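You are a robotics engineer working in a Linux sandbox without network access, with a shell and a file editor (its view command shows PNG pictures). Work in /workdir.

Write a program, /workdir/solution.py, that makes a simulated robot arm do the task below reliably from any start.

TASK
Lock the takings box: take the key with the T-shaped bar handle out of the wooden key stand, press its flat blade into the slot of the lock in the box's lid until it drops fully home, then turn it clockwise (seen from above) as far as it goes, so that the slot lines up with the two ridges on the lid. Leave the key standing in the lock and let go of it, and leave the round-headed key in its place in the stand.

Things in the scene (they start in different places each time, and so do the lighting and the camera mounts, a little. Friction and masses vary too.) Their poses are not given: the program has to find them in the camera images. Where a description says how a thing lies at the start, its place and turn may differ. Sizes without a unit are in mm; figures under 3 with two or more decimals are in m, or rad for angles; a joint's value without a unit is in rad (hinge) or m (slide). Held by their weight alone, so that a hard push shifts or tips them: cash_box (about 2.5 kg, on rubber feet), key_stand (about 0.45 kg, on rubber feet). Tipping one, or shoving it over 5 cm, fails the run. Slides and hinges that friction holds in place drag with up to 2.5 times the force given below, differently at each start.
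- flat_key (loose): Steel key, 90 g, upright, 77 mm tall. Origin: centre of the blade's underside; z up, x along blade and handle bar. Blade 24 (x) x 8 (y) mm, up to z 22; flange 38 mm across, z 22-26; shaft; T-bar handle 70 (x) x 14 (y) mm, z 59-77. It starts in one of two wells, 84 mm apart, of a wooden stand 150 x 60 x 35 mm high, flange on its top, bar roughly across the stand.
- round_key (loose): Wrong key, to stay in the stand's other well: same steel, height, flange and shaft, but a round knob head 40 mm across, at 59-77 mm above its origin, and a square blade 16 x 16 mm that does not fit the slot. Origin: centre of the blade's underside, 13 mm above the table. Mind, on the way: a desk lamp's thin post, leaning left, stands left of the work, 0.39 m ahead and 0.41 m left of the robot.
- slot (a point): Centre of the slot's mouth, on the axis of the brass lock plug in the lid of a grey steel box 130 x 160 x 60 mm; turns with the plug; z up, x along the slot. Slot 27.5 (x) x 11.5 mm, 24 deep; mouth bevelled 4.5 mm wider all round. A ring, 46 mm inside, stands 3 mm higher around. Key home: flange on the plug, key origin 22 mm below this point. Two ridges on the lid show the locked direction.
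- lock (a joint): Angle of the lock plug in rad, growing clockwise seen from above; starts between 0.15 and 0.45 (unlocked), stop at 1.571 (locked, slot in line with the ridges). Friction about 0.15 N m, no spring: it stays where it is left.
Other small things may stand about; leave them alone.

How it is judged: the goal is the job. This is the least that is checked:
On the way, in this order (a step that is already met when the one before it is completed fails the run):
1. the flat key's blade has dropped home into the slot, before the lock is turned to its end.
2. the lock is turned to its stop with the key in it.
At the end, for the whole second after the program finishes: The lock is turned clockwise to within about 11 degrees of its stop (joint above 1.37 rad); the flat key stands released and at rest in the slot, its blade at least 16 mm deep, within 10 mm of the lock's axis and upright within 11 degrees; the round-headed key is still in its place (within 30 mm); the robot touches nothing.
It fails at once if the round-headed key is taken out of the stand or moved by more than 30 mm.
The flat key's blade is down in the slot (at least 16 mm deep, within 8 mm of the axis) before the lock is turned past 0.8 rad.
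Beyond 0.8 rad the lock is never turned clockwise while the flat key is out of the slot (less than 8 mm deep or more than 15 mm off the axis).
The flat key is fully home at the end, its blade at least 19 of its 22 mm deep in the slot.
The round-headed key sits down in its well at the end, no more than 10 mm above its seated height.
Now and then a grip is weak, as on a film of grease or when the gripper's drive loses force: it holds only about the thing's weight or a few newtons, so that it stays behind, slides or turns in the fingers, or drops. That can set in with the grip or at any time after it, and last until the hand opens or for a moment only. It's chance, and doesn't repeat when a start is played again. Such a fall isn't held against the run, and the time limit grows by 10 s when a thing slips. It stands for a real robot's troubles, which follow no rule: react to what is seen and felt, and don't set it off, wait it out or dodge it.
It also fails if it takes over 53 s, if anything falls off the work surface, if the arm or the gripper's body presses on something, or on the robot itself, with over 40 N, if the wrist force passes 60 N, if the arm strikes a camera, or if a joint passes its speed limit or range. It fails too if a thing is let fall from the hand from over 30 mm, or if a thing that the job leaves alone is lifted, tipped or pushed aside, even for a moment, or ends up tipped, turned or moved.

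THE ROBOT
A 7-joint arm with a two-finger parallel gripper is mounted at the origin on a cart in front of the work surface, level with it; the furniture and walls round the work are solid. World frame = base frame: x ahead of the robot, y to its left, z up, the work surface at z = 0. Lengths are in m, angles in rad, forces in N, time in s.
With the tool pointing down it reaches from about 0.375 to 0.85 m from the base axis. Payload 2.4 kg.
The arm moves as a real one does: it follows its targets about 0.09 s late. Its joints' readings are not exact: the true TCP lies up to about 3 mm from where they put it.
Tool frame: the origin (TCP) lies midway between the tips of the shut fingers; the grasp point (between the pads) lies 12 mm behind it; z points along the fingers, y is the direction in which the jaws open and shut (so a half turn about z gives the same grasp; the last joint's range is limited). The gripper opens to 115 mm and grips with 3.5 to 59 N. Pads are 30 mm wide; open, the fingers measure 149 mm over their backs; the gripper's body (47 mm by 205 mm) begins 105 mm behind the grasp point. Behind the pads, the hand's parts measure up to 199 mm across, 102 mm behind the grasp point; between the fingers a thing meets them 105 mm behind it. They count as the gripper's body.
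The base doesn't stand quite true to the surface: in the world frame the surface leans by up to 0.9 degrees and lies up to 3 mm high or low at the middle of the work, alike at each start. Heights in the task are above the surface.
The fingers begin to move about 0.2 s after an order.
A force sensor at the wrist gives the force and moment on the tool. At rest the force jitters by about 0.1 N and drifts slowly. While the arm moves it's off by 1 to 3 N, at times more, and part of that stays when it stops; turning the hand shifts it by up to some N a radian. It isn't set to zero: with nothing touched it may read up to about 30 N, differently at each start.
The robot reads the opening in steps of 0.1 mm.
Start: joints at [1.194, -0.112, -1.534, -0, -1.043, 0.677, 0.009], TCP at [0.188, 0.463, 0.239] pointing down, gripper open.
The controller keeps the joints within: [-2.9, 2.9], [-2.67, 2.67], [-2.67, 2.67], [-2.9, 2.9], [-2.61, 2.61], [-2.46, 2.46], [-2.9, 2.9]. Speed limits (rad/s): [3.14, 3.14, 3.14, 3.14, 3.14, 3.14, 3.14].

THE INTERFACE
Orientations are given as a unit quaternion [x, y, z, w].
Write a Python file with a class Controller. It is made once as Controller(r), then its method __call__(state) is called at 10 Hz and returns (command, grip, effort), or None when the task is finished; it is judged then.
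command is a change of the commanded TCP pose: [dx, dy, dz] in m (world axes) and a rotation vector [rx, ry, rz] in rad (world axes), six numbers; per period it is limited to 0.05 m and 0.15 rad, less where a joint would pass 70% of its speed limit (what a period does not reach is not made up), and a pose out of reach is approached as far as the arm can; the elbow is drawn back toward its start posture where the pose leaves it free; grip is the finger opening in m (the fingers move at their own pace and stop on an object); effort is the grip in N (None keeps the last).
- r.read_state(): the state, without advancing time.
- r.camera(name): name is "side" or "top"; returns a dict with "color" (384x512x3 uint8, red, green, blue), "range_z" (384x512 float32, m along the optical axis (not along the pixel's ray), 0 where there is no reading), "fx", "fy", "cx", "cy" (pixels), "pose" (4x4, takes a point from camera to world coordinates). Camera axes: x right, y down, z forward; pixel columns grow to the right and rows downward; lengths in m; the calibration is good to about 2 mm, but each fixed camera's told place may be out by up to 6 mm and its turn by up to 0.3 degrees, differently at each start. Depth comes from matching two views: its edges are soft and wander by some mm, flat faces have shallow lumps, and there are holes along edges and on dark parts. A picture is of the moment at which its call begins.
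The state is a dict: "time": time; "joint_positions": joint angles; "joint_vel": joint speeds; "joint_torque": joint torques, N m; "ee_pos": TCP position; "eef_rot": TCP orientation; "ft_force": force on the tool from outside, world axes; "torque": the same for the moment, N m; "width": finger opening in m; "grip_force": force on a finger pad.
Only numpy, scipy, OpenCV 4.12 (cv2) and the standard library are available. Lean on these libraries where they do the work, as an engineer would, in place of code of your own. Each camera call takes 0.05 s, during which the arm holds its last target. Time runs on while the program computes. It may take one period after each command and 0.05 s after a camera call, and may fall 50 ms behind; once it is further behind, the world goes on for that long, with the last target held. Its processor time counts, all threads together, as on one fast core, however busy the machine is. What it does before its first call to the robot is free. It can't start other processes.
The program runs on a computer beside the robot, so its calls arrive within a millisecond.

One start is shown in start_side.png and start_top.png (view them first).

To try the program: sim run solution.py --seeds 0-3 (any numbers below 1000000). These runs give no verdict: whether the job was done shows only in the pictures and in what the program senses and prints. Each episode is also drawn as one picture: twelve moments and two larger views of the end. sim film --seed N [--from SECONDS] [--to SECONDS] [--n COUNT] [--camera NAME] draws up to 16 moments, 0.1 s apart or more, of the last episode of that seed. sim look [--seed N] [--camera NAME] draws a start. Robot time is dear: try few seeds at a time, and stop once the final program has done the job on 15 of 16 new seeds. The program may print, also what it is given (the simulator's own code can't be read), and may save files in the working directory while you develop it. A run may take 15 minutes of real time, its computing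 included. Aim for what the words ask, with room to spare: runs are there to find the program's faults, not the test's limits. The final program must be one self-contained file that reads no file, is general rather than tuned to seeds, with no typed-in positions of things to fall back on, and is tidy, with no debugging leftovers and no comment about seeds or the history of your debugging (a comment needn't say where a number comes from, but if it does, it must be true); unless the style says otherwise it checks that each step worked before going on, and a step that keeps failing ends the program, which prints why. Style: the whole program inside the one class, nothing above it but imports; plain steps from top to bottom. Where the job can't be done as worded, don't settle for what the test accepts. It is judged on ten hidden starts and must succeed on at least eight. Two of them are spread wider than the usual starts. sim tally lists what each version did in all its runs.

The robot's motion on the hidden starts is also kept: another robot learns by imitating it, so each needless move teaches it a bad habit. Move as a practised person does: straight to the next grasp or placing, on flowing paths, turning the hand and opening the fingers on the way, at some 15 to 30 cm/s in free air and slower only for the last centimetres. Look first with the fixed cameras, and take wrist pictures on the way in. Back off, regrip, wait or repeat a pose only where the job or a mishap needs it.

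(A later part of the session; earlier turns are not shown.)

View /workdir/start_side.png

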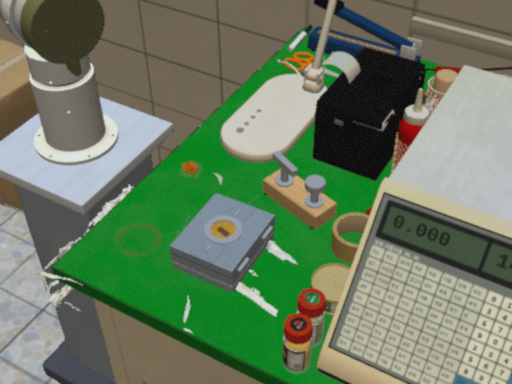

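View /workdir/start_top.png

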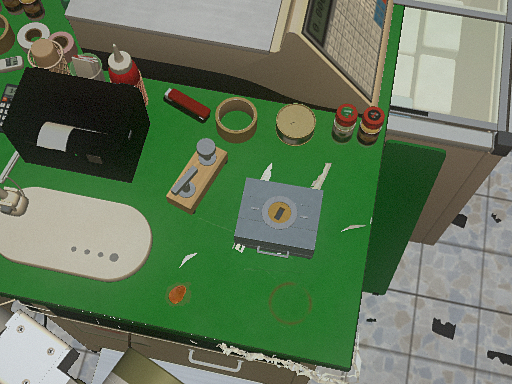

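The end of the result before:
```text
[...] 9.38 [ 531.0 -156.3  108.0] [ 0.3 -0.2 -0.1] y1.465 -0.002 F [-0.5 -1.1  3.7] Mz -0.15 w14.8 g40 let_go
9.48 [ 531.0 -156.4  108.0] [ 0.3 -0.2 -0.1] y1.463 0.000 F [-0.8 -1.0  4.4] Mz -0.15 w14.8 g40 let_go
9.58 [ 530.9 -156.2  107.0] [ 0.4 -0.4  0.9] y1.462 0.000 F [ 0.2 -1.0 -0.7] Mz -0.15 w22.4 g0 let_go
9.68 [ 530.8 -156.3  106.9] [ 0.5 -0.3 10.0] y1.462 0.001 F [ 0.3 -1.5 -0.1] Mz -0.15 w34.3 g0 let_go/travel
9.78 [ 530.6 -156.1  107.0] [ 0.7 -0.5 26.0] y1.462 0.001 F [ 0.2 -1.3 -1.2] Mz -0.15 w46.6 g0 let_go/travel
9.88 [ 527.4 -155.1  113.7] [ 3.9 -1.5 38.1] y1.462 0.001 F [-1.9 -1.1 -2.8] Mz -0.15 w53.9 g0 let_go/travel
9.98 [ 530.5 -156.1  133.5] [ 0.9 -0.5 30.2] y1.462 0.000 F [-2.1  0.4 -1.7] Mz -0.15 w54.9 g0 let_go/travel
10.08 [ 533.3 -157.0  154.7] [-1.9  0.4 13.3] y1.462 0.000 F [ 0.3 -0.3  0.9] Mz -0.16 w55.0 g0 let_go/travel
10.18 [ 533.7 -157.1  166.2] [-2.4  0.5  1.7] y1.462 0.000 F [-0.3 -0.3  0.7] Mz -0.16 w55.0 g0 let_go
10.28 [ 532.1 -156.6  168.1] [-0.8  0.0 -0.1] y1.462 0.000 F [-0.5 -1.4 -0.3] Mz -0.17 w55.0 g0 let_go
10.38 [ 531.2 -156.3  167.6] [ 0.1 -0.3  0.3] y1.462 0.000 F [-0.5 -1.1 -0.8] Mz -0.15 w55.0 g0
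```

```bash
cd /workdir; cat > pics.py <<'E'
import sys,pickle,numpy as np,cv2
from solution import Controller as C
s=C.__new__(C);rows=[]
H=int(sys.argv[2]) if len(sys.argv)>2 else 36;S=180//H
for seed in sys.argv[1].split(','):
    seed,*sel=seed.split(':')
    log,pics,fits=pickle.load(open(f'logs/s{seed}.pkl','rb'));row=[]
    idx=[int(a) for a in sel] if sel else range(1,min(len(pics),6))
    for i in idx:
        t,vs,sh=pics[i];col=[]
        fs=[f for f in fits if f[0]==i%len(pics)]
        f=max(fs,key=lambda f:f[3][1]) if fs else None
        for v in vs:
            s.shift=f[4] if f else sh
            c=np.vstack(f[1]).mean(0)@f[3][0][0].T+f[3][0][1] if f else v['hand'][1]-[0,0,.03]
            o=np.round(s.project(v,c)).astype(int)-H
            im=cv2.warpAffine(v['color'][...,::-1],np.float32([[S,0,-S*o[0]],[0,S,-S*o[1]]]),(2*H*S,2*H*S),flags=cv2.INTER_CUBIC)
            im=(255*(im/255.)**.8).astype('uint8')
            if f:
                for q in (s.project(v,s.outline(v,f[1],f[3][0],[])[0]+(v['hand'][1]-vs[0]['hand'][1])*(len(f[1]) in(2,4) and t<0))-o)*S: cv2.circle(im,tuple(np.round(q).astype(int)),1,(0,0,255),-1)
            cv2.putText(im,'s%s #%d %.1fs %s'%(seed,i,t,'%.2f'%f[3][1] if f else ''),(3,15),0,.5,(0,255,255));col.append(im)
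        row.append(np.vstack(col))
    rows.append(np.hstack(row))
W=max(r.shape[1] for r in rows)
cv2.imwrite('z.png',np.vstack([np.pad(r,((0,0),(0,W-r.shape[1]),(0,0))) for r in rows]))
E
python3 pics.py 0,1; python3 show.py 1 5 12
```

View /workdir/z.png

```text
5.00 [ 518.2 -165.2  156.7] [ -0.6 -37.2 -21.0] y3.039 -0.025 F [0.0 0.0 0.0] Mz 0.00 w14.6 g40 carry/travel
5.10 [ 518.8 -190.1  151.1] [ -1.2 -15.4 -27.3] y3.017 -0.003 F [ 1.9 -0.6 -1.0] Mz -0.01 w14.6 g40 carry/travel
5.20 [ 517.5 -202.2  138.4] [  0.1  -3.5 -18.1] y3.013 0.001 F [ 0.1  0.1 -2.4] Mz 0.00 w14.6 g40 carry/travel
5.30 [ 518.9 -205.3  126.9] [ -0.6  -0.9 -10.6] y3.015 -0.000 F [ 1.7  0.3 -2.6] Mz 0.00 w14.6 g40 press_home/travel
5.50 [ 519.2 -205.5  121.6] [-0.2 -1.1 -9.1] y3.016 -0.002 F [ 1.1  1.1 -1.2] Mz -0.01 w14.6 g40 press_home/travel
5.60 [ 520.1 -206.5  117.6] [-1.1 -0.1 -5.7] y3.016 -0.001 F [ 1.5  2.0 -2.4] Mz 0.02 w14.6 g40 press_home/travel
5.70 [ 518.5 -206.2  112.0] [ 0.6 -0.5 -2.1] y3.015 -0.001 F [ 0.9  1.3 -3.5] Mz 0.02 w14.6 g40 press_home
5.80 [ 518.8 -206.4  110.8] [ 0.3 -0.3 -2.6] y3.014 -0.000 F [ 1.3  1.5 -2.1] Mz 0.01 w14.6 g40 press_home
5.90 [ 519.8 -206.9  109.8] [-0.8  0.2 -3.2] y3.014 -0.000 F [ 1.1  1.6 -2.2] Mz 0.01 w14.6 g40 press_home
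6.00 [ 519.1 -206.5  107.6] [ 0.0 -0.2 -2.6] y3.014 0.000 F [ 0.3  1.0 -2.0] Mz -0.00 w14.6 g40 press_home
6.10 [ 519.2 -206.5  105.9] [-0.1 -0.1 -2.5] y3.014 0.000 F [ 1.2  1.7 -2.0] Mz -0.00 w14.6 g40 press_home
6.20 [ 519.2 -206.5  104.3] [-0.2 -0.1 -2.5] y3.014 0.000 F [ 0.9  1.9 -2.0] Mz -0.00 w14.6 g40 press_home
6.30 [ 519.2 -206.5  102.6] [-0.2 -0.2 -2.6] y3.014 0.000 F [ 1.2  1.5 -2.5] Mz 0.01 w14.6 g40 press_home
6.40 [ 519.2 -206.5  100.9] [-0.2 -0.2 -2.5] y3.014 0.000 F [ 1.1  2.0 -1.9] Mz 0.00 w14.6 g40 press_home
6.50 [ 519.2 -206.5   99.2] [-0.1 -0.2 -2.6] y3.014 0.000 F [ 1.4  1.2 -2.5] Mz -0.00 w14.6 g40 press_home
6.60 [ 519.2 -206.5   97.6] [-0.1 -0.2 -2.6] y3.014 0.000 F [ 1.3  1.7 -2.5] Mz 0.01 w14.6 g40 press_home
6.70 [ 519.3 -206.5   95.9] [-0.2 -0.2 -2.5] y3.014 0.000 F [ 0.7  0.7 -1.8] Mz 0.03 w14.6 g40 press_home
6.80 [ 519.2 -206.5   94.1] [-0.1 -0.2 -2.6] y3.014 0.000 F [ 1.0  1.8 -2.9] Mz 0.00 w14.6 g40 press_home
6.90 [ 519.2 -206.5   92.5] [-0.2 -0.2 -2.7] y3.014 0.000 F [ 1.3  1.5 -2.4] Mz 0.00 w14.6 g40 press_home
7.00 [ 519.3 -206.5   90.7] [-0.2 -0.2 -2.6] y3.014 0.000 F [ 1.3  1.4 -2.2] Mz 0.01 w14.6 g40 press_home
7.10 [ 519.2 -206.5   88.9] [-0.1 -0.2 -2.4] y3.014 0.000 F [ 1.1  1.6 -2.1] Mz 0.01 w14.6 g40 press_home
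7.20 [ 519.2 -206.5   87.3] [-0.2 -0.2 -2.6] y3.014 0.000 F [ 0.9  1.6 -2.4] Mz 0.01 w14.6 g40 press_home
7.30 [ 519.7 -206.7   87.1] [-0.6  0.0 -1.7] y3.014 0.000 F [-0.4  1.8  7.0] Mz 0.01 w14.6 g40 press_home
7.40 [ 520.0 -206.9   87.0] [-0.9  0.2 -0.1] y3.014 0.000 F [-0.7  2.1 10.8] Mz 0.02 w14.6 g40 press_home
7.50 [ 520.0 -206.9   87.0] [-1.0  0.1  0.9] y3.014 -0.040 F [-0.8  2.2 10.7] Mz -0.00 w14.6 g40 turn
7.70 [ 520.3 -207.0   87.0] [-1.3  0.1  1.9] y3.003 -0.109 F [-0.2  1.5 10.1] Mz 0.03 w14.6 g40 turn
7.80 [ 520.7 -207.1   87.0] [-1.9  0.1  2.8] y2.956 -0.172 F [ 0.2  1.2 10.3] Mz 0.05 w14.6 g40 turn
7.90 [ 520.9 -206.8   87.1] [-2.2 -0.4  3.7] y2.873 -0.198 F [1.3 3.0 9.4] Mz 0.04 w14.6 g40 turn
8.00 [ 520.9 -206.3   87.0] [-2.4 -0.9  4.7] y2.770 -0.206 F [ 0.7  4.3 10.2] Mz 0.32 w14.8 g40 turn
8.10 [ 520.9 -206.4   87.0] [-2.6 -0.8  5.7] y2.661 -0.207 F [ 0.4  4.2 10.0] Mz 0.32 w14.8 g40 turn
8.20 [ 520.8 -206.5   87.1] [-2.6 -0.6  6.1] y2.551 -0.207 F [2.1 4.8 5.5] Mz 0.30 w14.8 g40 turn
8.30 [ 520.7 -206.6   87.1] [-2.7 -0.5  6.4] y2.441 -0.207 F [1.7 3.9 3.6] Mz 0.31 w14.8 g40 turn
8.40 [ 520.6 -206.7   87.2] [-2.7 -0.4  6.4] y2.331 -0.207 F [3.8 1.9 0.8] Mz 0.30 w14.8 g40 turn
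8.50 [ 520.5 -206.7   87.2] [-2.8 -0.3  6.1] y2.221 -0.207 F [ 3.4  1.5 -2.0] Mz 0.26 w14.8 g40 turn
8.60 [ 520.4 -206.8   87.2] [-2.9 -0.3  5.8] y2.111 -0.207 F [ 2.4  2.7 -2.7] Mz 0.26 w14.8 g40 turn
8.70 [ 520.3 -206.9   87.2] [-2.9 -0.1  5.5] y2.001 -0.183 F [ 3.3  1.5 -3.1] Mz 0.24 w14.8 g40 turn
8.80 [ 520.2 -207.0   87.2] [-2.8 -0.1  5.2] y1.898 -0.137 F [ 3.5  1.2 -2.9] Mz 0.24 w14.8 g40 turn
8.90 [ 520.1 -207.0   87.2] [-2.8  0.0  4.9] y1.818 -0.093 F [ 2.4  1.1 -3.6] Mz 0.22 w14.8 g40 turn
9.00 [ 520.1 -207.0   87.2] [-2.8  0.0  4.6] y1.764 -0.063 F [ 2.8  1.3 -3.1] Mz 0.20 w14.8 g40 turn
9.10 [ 520.1 -207.0   87.2] [-2.8  0.1  4.3] y1.728 -0.047 F [ 2.9  1.1 -2.7] Mz 0.20 w14.8 g40 turn
9.20 [ 519.9 -207.0   87.3] [-2.5  0.0  3.9] y1.702 -0.041 F [ 4.5  1.3 -5.0] Mz 0.19 w14.8 g40 turn
9.30 [ 519.7 -206.8   87.9] [-2.0 -0.1  3.0] y1.680 -0.038 F [ 5.0  2.1 -6.9] Mz 0.18 w14.8 g40 turn
9.40 [ 519.4 -206.6   88.7] [-1.6 -0.3  1.9] y1.659 -0.038 F [ 5.1  2.0 -7.3] Mz 0.20 w14.8 g40 turn
9.50 [ 519.3 -206.5   88.9] [-1.1 -0.3  1.4] y1.638 -0.037 F [ 6.0  1.6 -7.5] Mz 0.18 w14.8 g40 turn
9.60 [ 519.3 -206.4   88.9] [-0.7 -0.3  1.1] y1.617 -0.036 F [ 6.4  1.9 -7.0] Mz 0.19 w14.8 g40 turn
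9.70 [ 519.2 -206.4   89.0] [-0.2 -0.3  0.7] y1.597 -0.036 F [ 6.9  1.4 -6.5] Mz 0.16 w14.8 g40 turn
9.80 [ 519.2 -206.4   89.1] [ 0.2 -0.3  0.3] y1.577 -0.036 F [ 6.1  1.3 -6.4] Mz 0.17 w14.8 g40 turn
9.90 [ 519.2 -206.3   89.7] [ 0.5 -0.3 -0.6] y1.556 -0.035 F [ 5.6  1.9 -7.2] Mz 0.17 w14.8 g40 turn
10.00 [ 519.3 -206.3   90.1] [ 0.7 -0.3 -1.3] y1.537 -0.036 F [ 5.7  2.6 -7.8] Mz 0.31 w14.8 g40 turn
10.10 [ 519.4 -206.3   90.1] [ 0.9 -0.1 -1.6] y1.518 -0.037 F [ 5.4  2.8 -4.1] Mz 0.50 w14.9 g40 turn
10.20 [ 519.5 -206.4   90.0] [ 0.9  0.1 -1.5] y1.499 -0.037 F [4.2 3.3 0.8] Mz 0.71 w15.0 g41 turn
10.30 [ 519.6 -206.5   89.9] [ 0.8  0.2 -1.4] y1.479 -0.018 F [4.3 3.4 4.1] Mz 0.90 w15.0 g41 let_go
10.40 [ 519.6 -206.7   89.9] [ 0.8  0.4 -1.3] y1.465 -0.004 F [3.1 3.5 6.1] Mz 0.90 w15.2 g41 let_go
10.50 [ 519.6 -206.7   89.9] [ 0.8  0.4 -1.3] y1.463 -0.002 F [3.0 3.5 6.4] Mz 0.92 w15.2 g42 let_go
10.60 [ 517.2 -206.9   88.1] [3.3 0.6 0.4] y1.451 0.010 F [ 1.5  1.9 -2.0] Mz -0.16 w22.9 g0 let_go
10.70 [ 518.0 -206.8   88.3] [2.5 0.5 9.3] y1.454 0.008 F [ 1.5  1.6 -0.8] Mz -0.16 w34.8 g0 let_go/travel
10.80 [ 517.7 -206.3   88.1] [ 2.8  0.0 25.4] y1.456 0.005 F [ 0.7  2.6 -2.5] Mz -0.17 w47.1 g0 let_go/travel
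10.90 [ 517.2 -205.8   94.5] [ 3.2 -0.5 38.0] y1.458 0.003 F [ 1.1  2.6 -2.4] Mz -0.17 w53.9 g0 let_go/travel
11.00 [ 519.3 -206.3  113.6] [ 1.2  0.0 30.8] y1.459 0.002 F [ 1.2  0.4 -0.9] Mz -0.16 w54.9 g0 let_go/travel
11.10 [ 522.2 -207.3  134.9] [-1.8  1.0 13.6] y1.460 0.001 F [0.6 1.6 0.9] Mz -0.16 w55.0 g0 let_go/travel
11.20 [ 522.8 -207.5  146.9] [-2.4  1.2  1.6] y1.461 0.001 F [1.0 2.2 0.7] Mz -0.16 w55.0 g0 let_go
11.30 [ 521.1 -206.8  148.8] [-0.7  0.5 -0.2] y1.461 0.000 F [ 0.7  2.2 -0.9] Mz -0.16 w55.0 g0 let_go
11.40 [ 520.2 -206.4  148.1] [0.3 0.1 0.4] y1.461 0.000 F [ 1.3  1.9 -2.1] Mz -0.18 w55.0 g0
```

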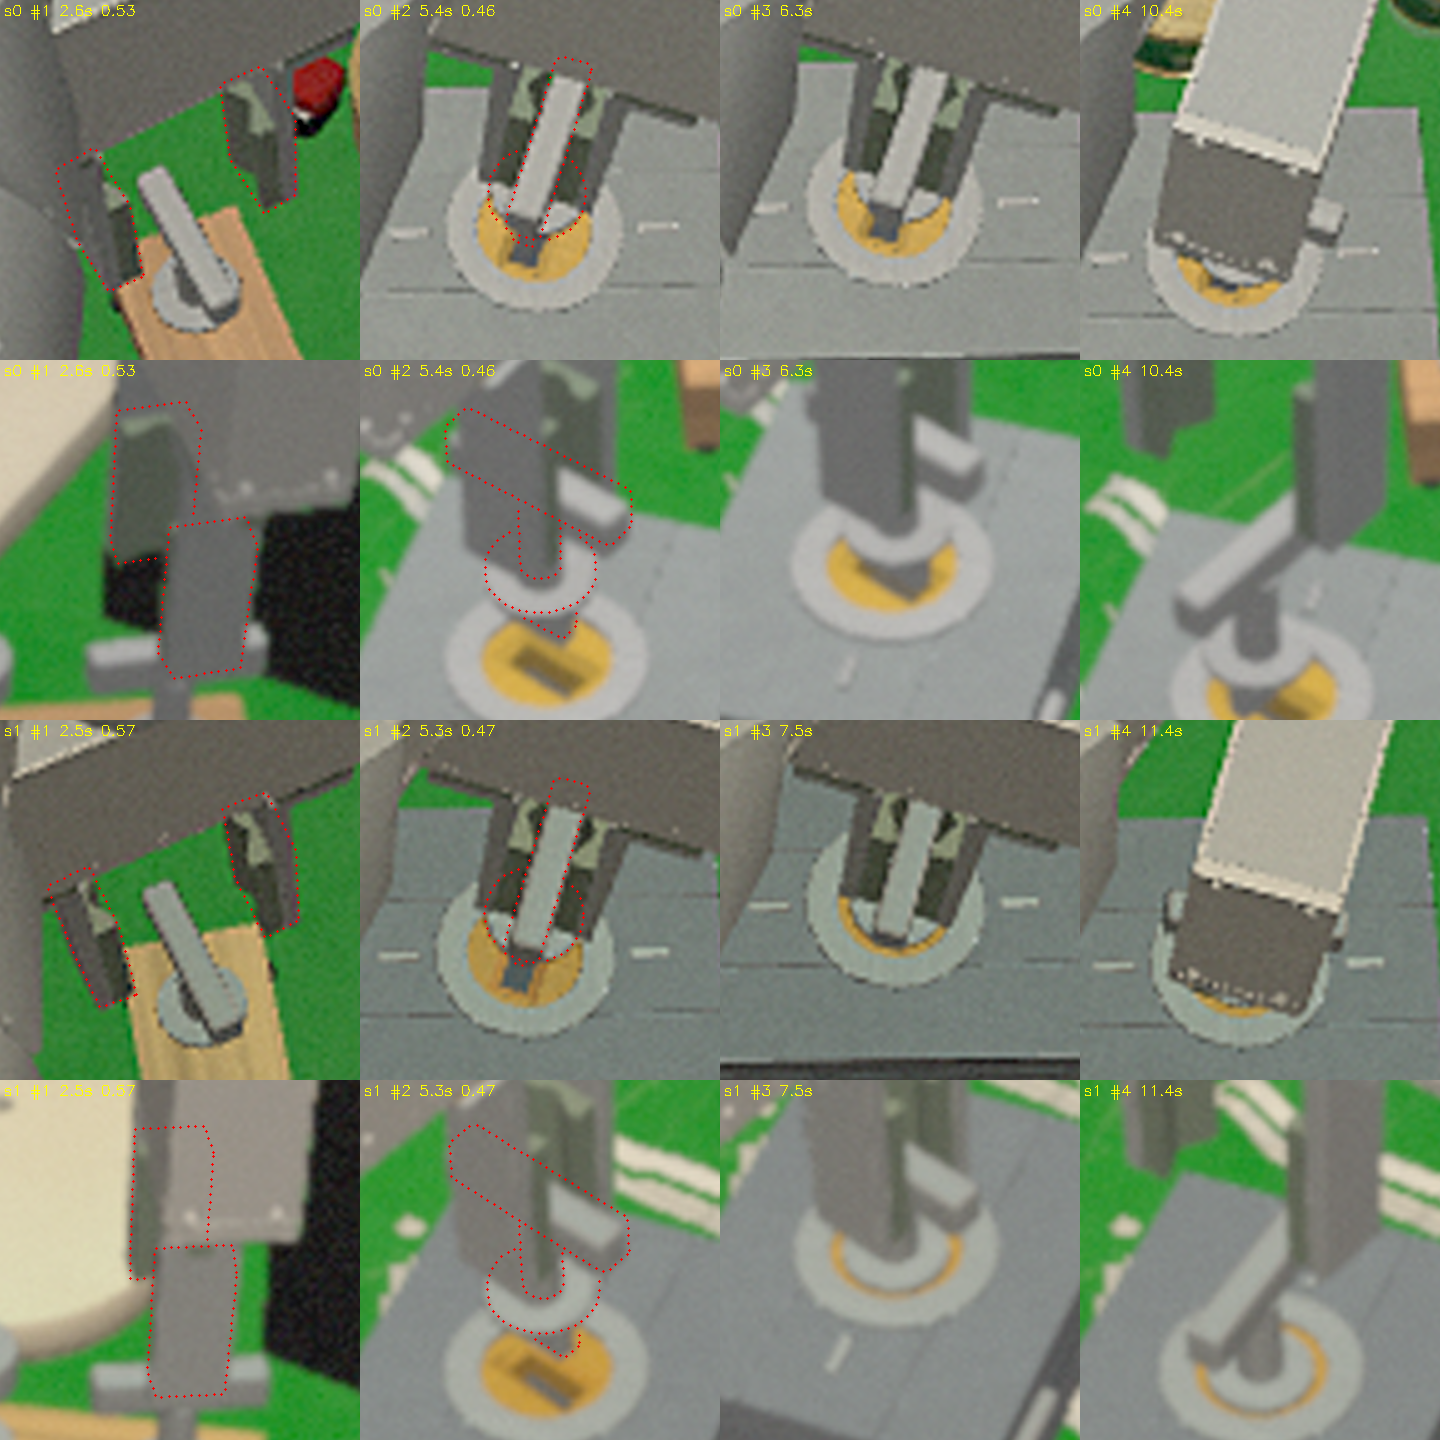

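```bash
cd /workdir; cat > t4.py <<'E'
import sys,pickle,numpy as np,cv2
from solution import Controller as C
np.set_printoptions(precision=1,suppress=True)
class Fake:
    def read_state(s): return dict(eef_rot=[1,0,0,0],ee_pos=[0,0,0],width=.1)
def prep(v):
    image = cv2.GaussianBlur(np.sqrt(v["color"].astype(np.float32)), (0, 0), 0.7)
    dx, dy = cv2.Sobel(image, -1, 1, 0, scale=1 / 8), cv2.Sobel(image, -1, 0, 1, scale=1 / 8)
    v["edges"] = cv2.merge([cv2.transform(p, np.ones((1, 3))) for p in (dx * dx, dx * dy, dy * dy)]);return v
if __name__=='__main__':
  for seed in sys.argv[1:]:
    s=C(Fake());log,pics,fits=pickle.load(open(f'logs/s{seed}.pkl','rb'))
    held=[l[5] for l in log if l[5] is not None][0]
    for i in (1,2,3):
        t,vs,sh=pics[i];vs=[prep(v) for v in vs];s.shift=pics[2][2]
        print(seed,i,'moved',(vs[1]['hand'][1]-vs[0]['hand'][1])*1e3,vs[0]['hand'][1]*1e3)
        for w in ([vs[0]],[vs[1]],vs):
            rot,pos=w[0]['hand'];half=w[0]['width']/2
            tips = [np.vstack([s.block((-0.0145, 0.0145), (side * half,), (0, -0.06)),s.block((-0.013, 0.013), (side * (half + 0.015),), (0,)),s.block((-0.0135, 0.0135), (side * (half + 0.0175),), (-0.06,))]) for side in (1, -1)]
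            z=.002*(len(w)>1)
            a,sc=s.fit(w,tips,(rot,pos),s.freedom(.002,.002,z),hand_from=.058);print('   fingers',(a[1]-pos)*1e3,'%.2f'%sc,end='')
            if i>1:
                e=(rot@held[0],pos+rot@held[1])
                a,sc=s.fit(w,s.whole_key if i==2 else s.key_above_blade,e,s.freedom(.002,.002,z),hand_from=0);print('   key',(a[1]-e[1])*1e3,a[1]*1e3,'%.2f'%sc,end='')
            print()
E
python3 t4.py 0 1
```

```text
0 1 moved [-0.6 -0.1 -1.6] [566.6 108.1 109.6]
   fingers [1.  0.3 0. ] 0.58
   fingers [-0.  0.  0.] 0.50
   fingers [0.3 0.1 2. ] 0.53
0 2 moved [-2.1  0.2 -5.1] [ 533.5 -151.5  127. ]
   fingers [-0.9  1.4  0. ] 0.75   key [-0.5 -0.4  0. ] [ 532.9 -152.    78. ] 0.43
   fingers [ 0.9 -1.4  0. ] 0.48   key [-3.5  1.5  0. ] [ 527.5 -149.9   72.9] 0.51
   fingers [-0.5  0.7 -2.6] 0.59   key [-2.  -0.6  3.2] [ 531.3 -152.2   81.2] 0.47
0 3 moved [-0. -0. -0.] [ 537.4 -154.3  106.9]
   fingers [-1.1  1.4  0. ] 0.77   key [-2.8  0.8  0. ] [ 534.3 -153.5   57.9] 0.42
   fingers [-0.6 -0.6  0. ] 0.51   key [-2.9  1.9  0. ] [ 534.3 -152.4   57.9] 0.48
   fingers [-1.6  0.9 -1.5] 0.60   key [-2.8  1.9  0.2] [ 534.4 -152.4   58.1] 0.47
1 1 moved [ 0.   0.  -1.9] [512.   85.  110.5]
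   fingers [0. 0. 0.] 0.64
   fingers [0.3 0.3 0. ] 0.51
   fingers [ 0.   0.  -0.2] 0.57
1 2 moved [-1.6  0.5 -3.9] [ 518.9 -205.3  126.9]
   fingers [-1.9  0.4  0. ] 0.72   key [-1.6  0.5  0. ] [ 517.3 -204.9   77.9] 0.42
   fingers [-1.6 -0.3  0. ] 0.43   key [-1.8  1.8  0. ] [ 515.2 -203.1   74. ] 0.49
   fingers [-2.3  0.5  1.2] 0.55   key [-1.5  1.   0.4] [ 517.3 -204.4   78.3] 0.47
1 3 moved [0. 0. 0.] [ 520.  -206.9   87. ]
   fingers [-0.6  0.   0. ] 0.73   key [-1.5  0.3  0. ] [ 518.4 -206.6   38. ] 0.50
   fingers [-2.1  0.5  0. ] 0.41   key [-3.4  2.8  0. ] [ 516.5 -204.1   38. ] 0.51
   fingers [-1.7 -0.1  0.8] 0.53   key [-1.4  0.4 -0.2] [ 518.5 -206.5   37.8] 0.51
```

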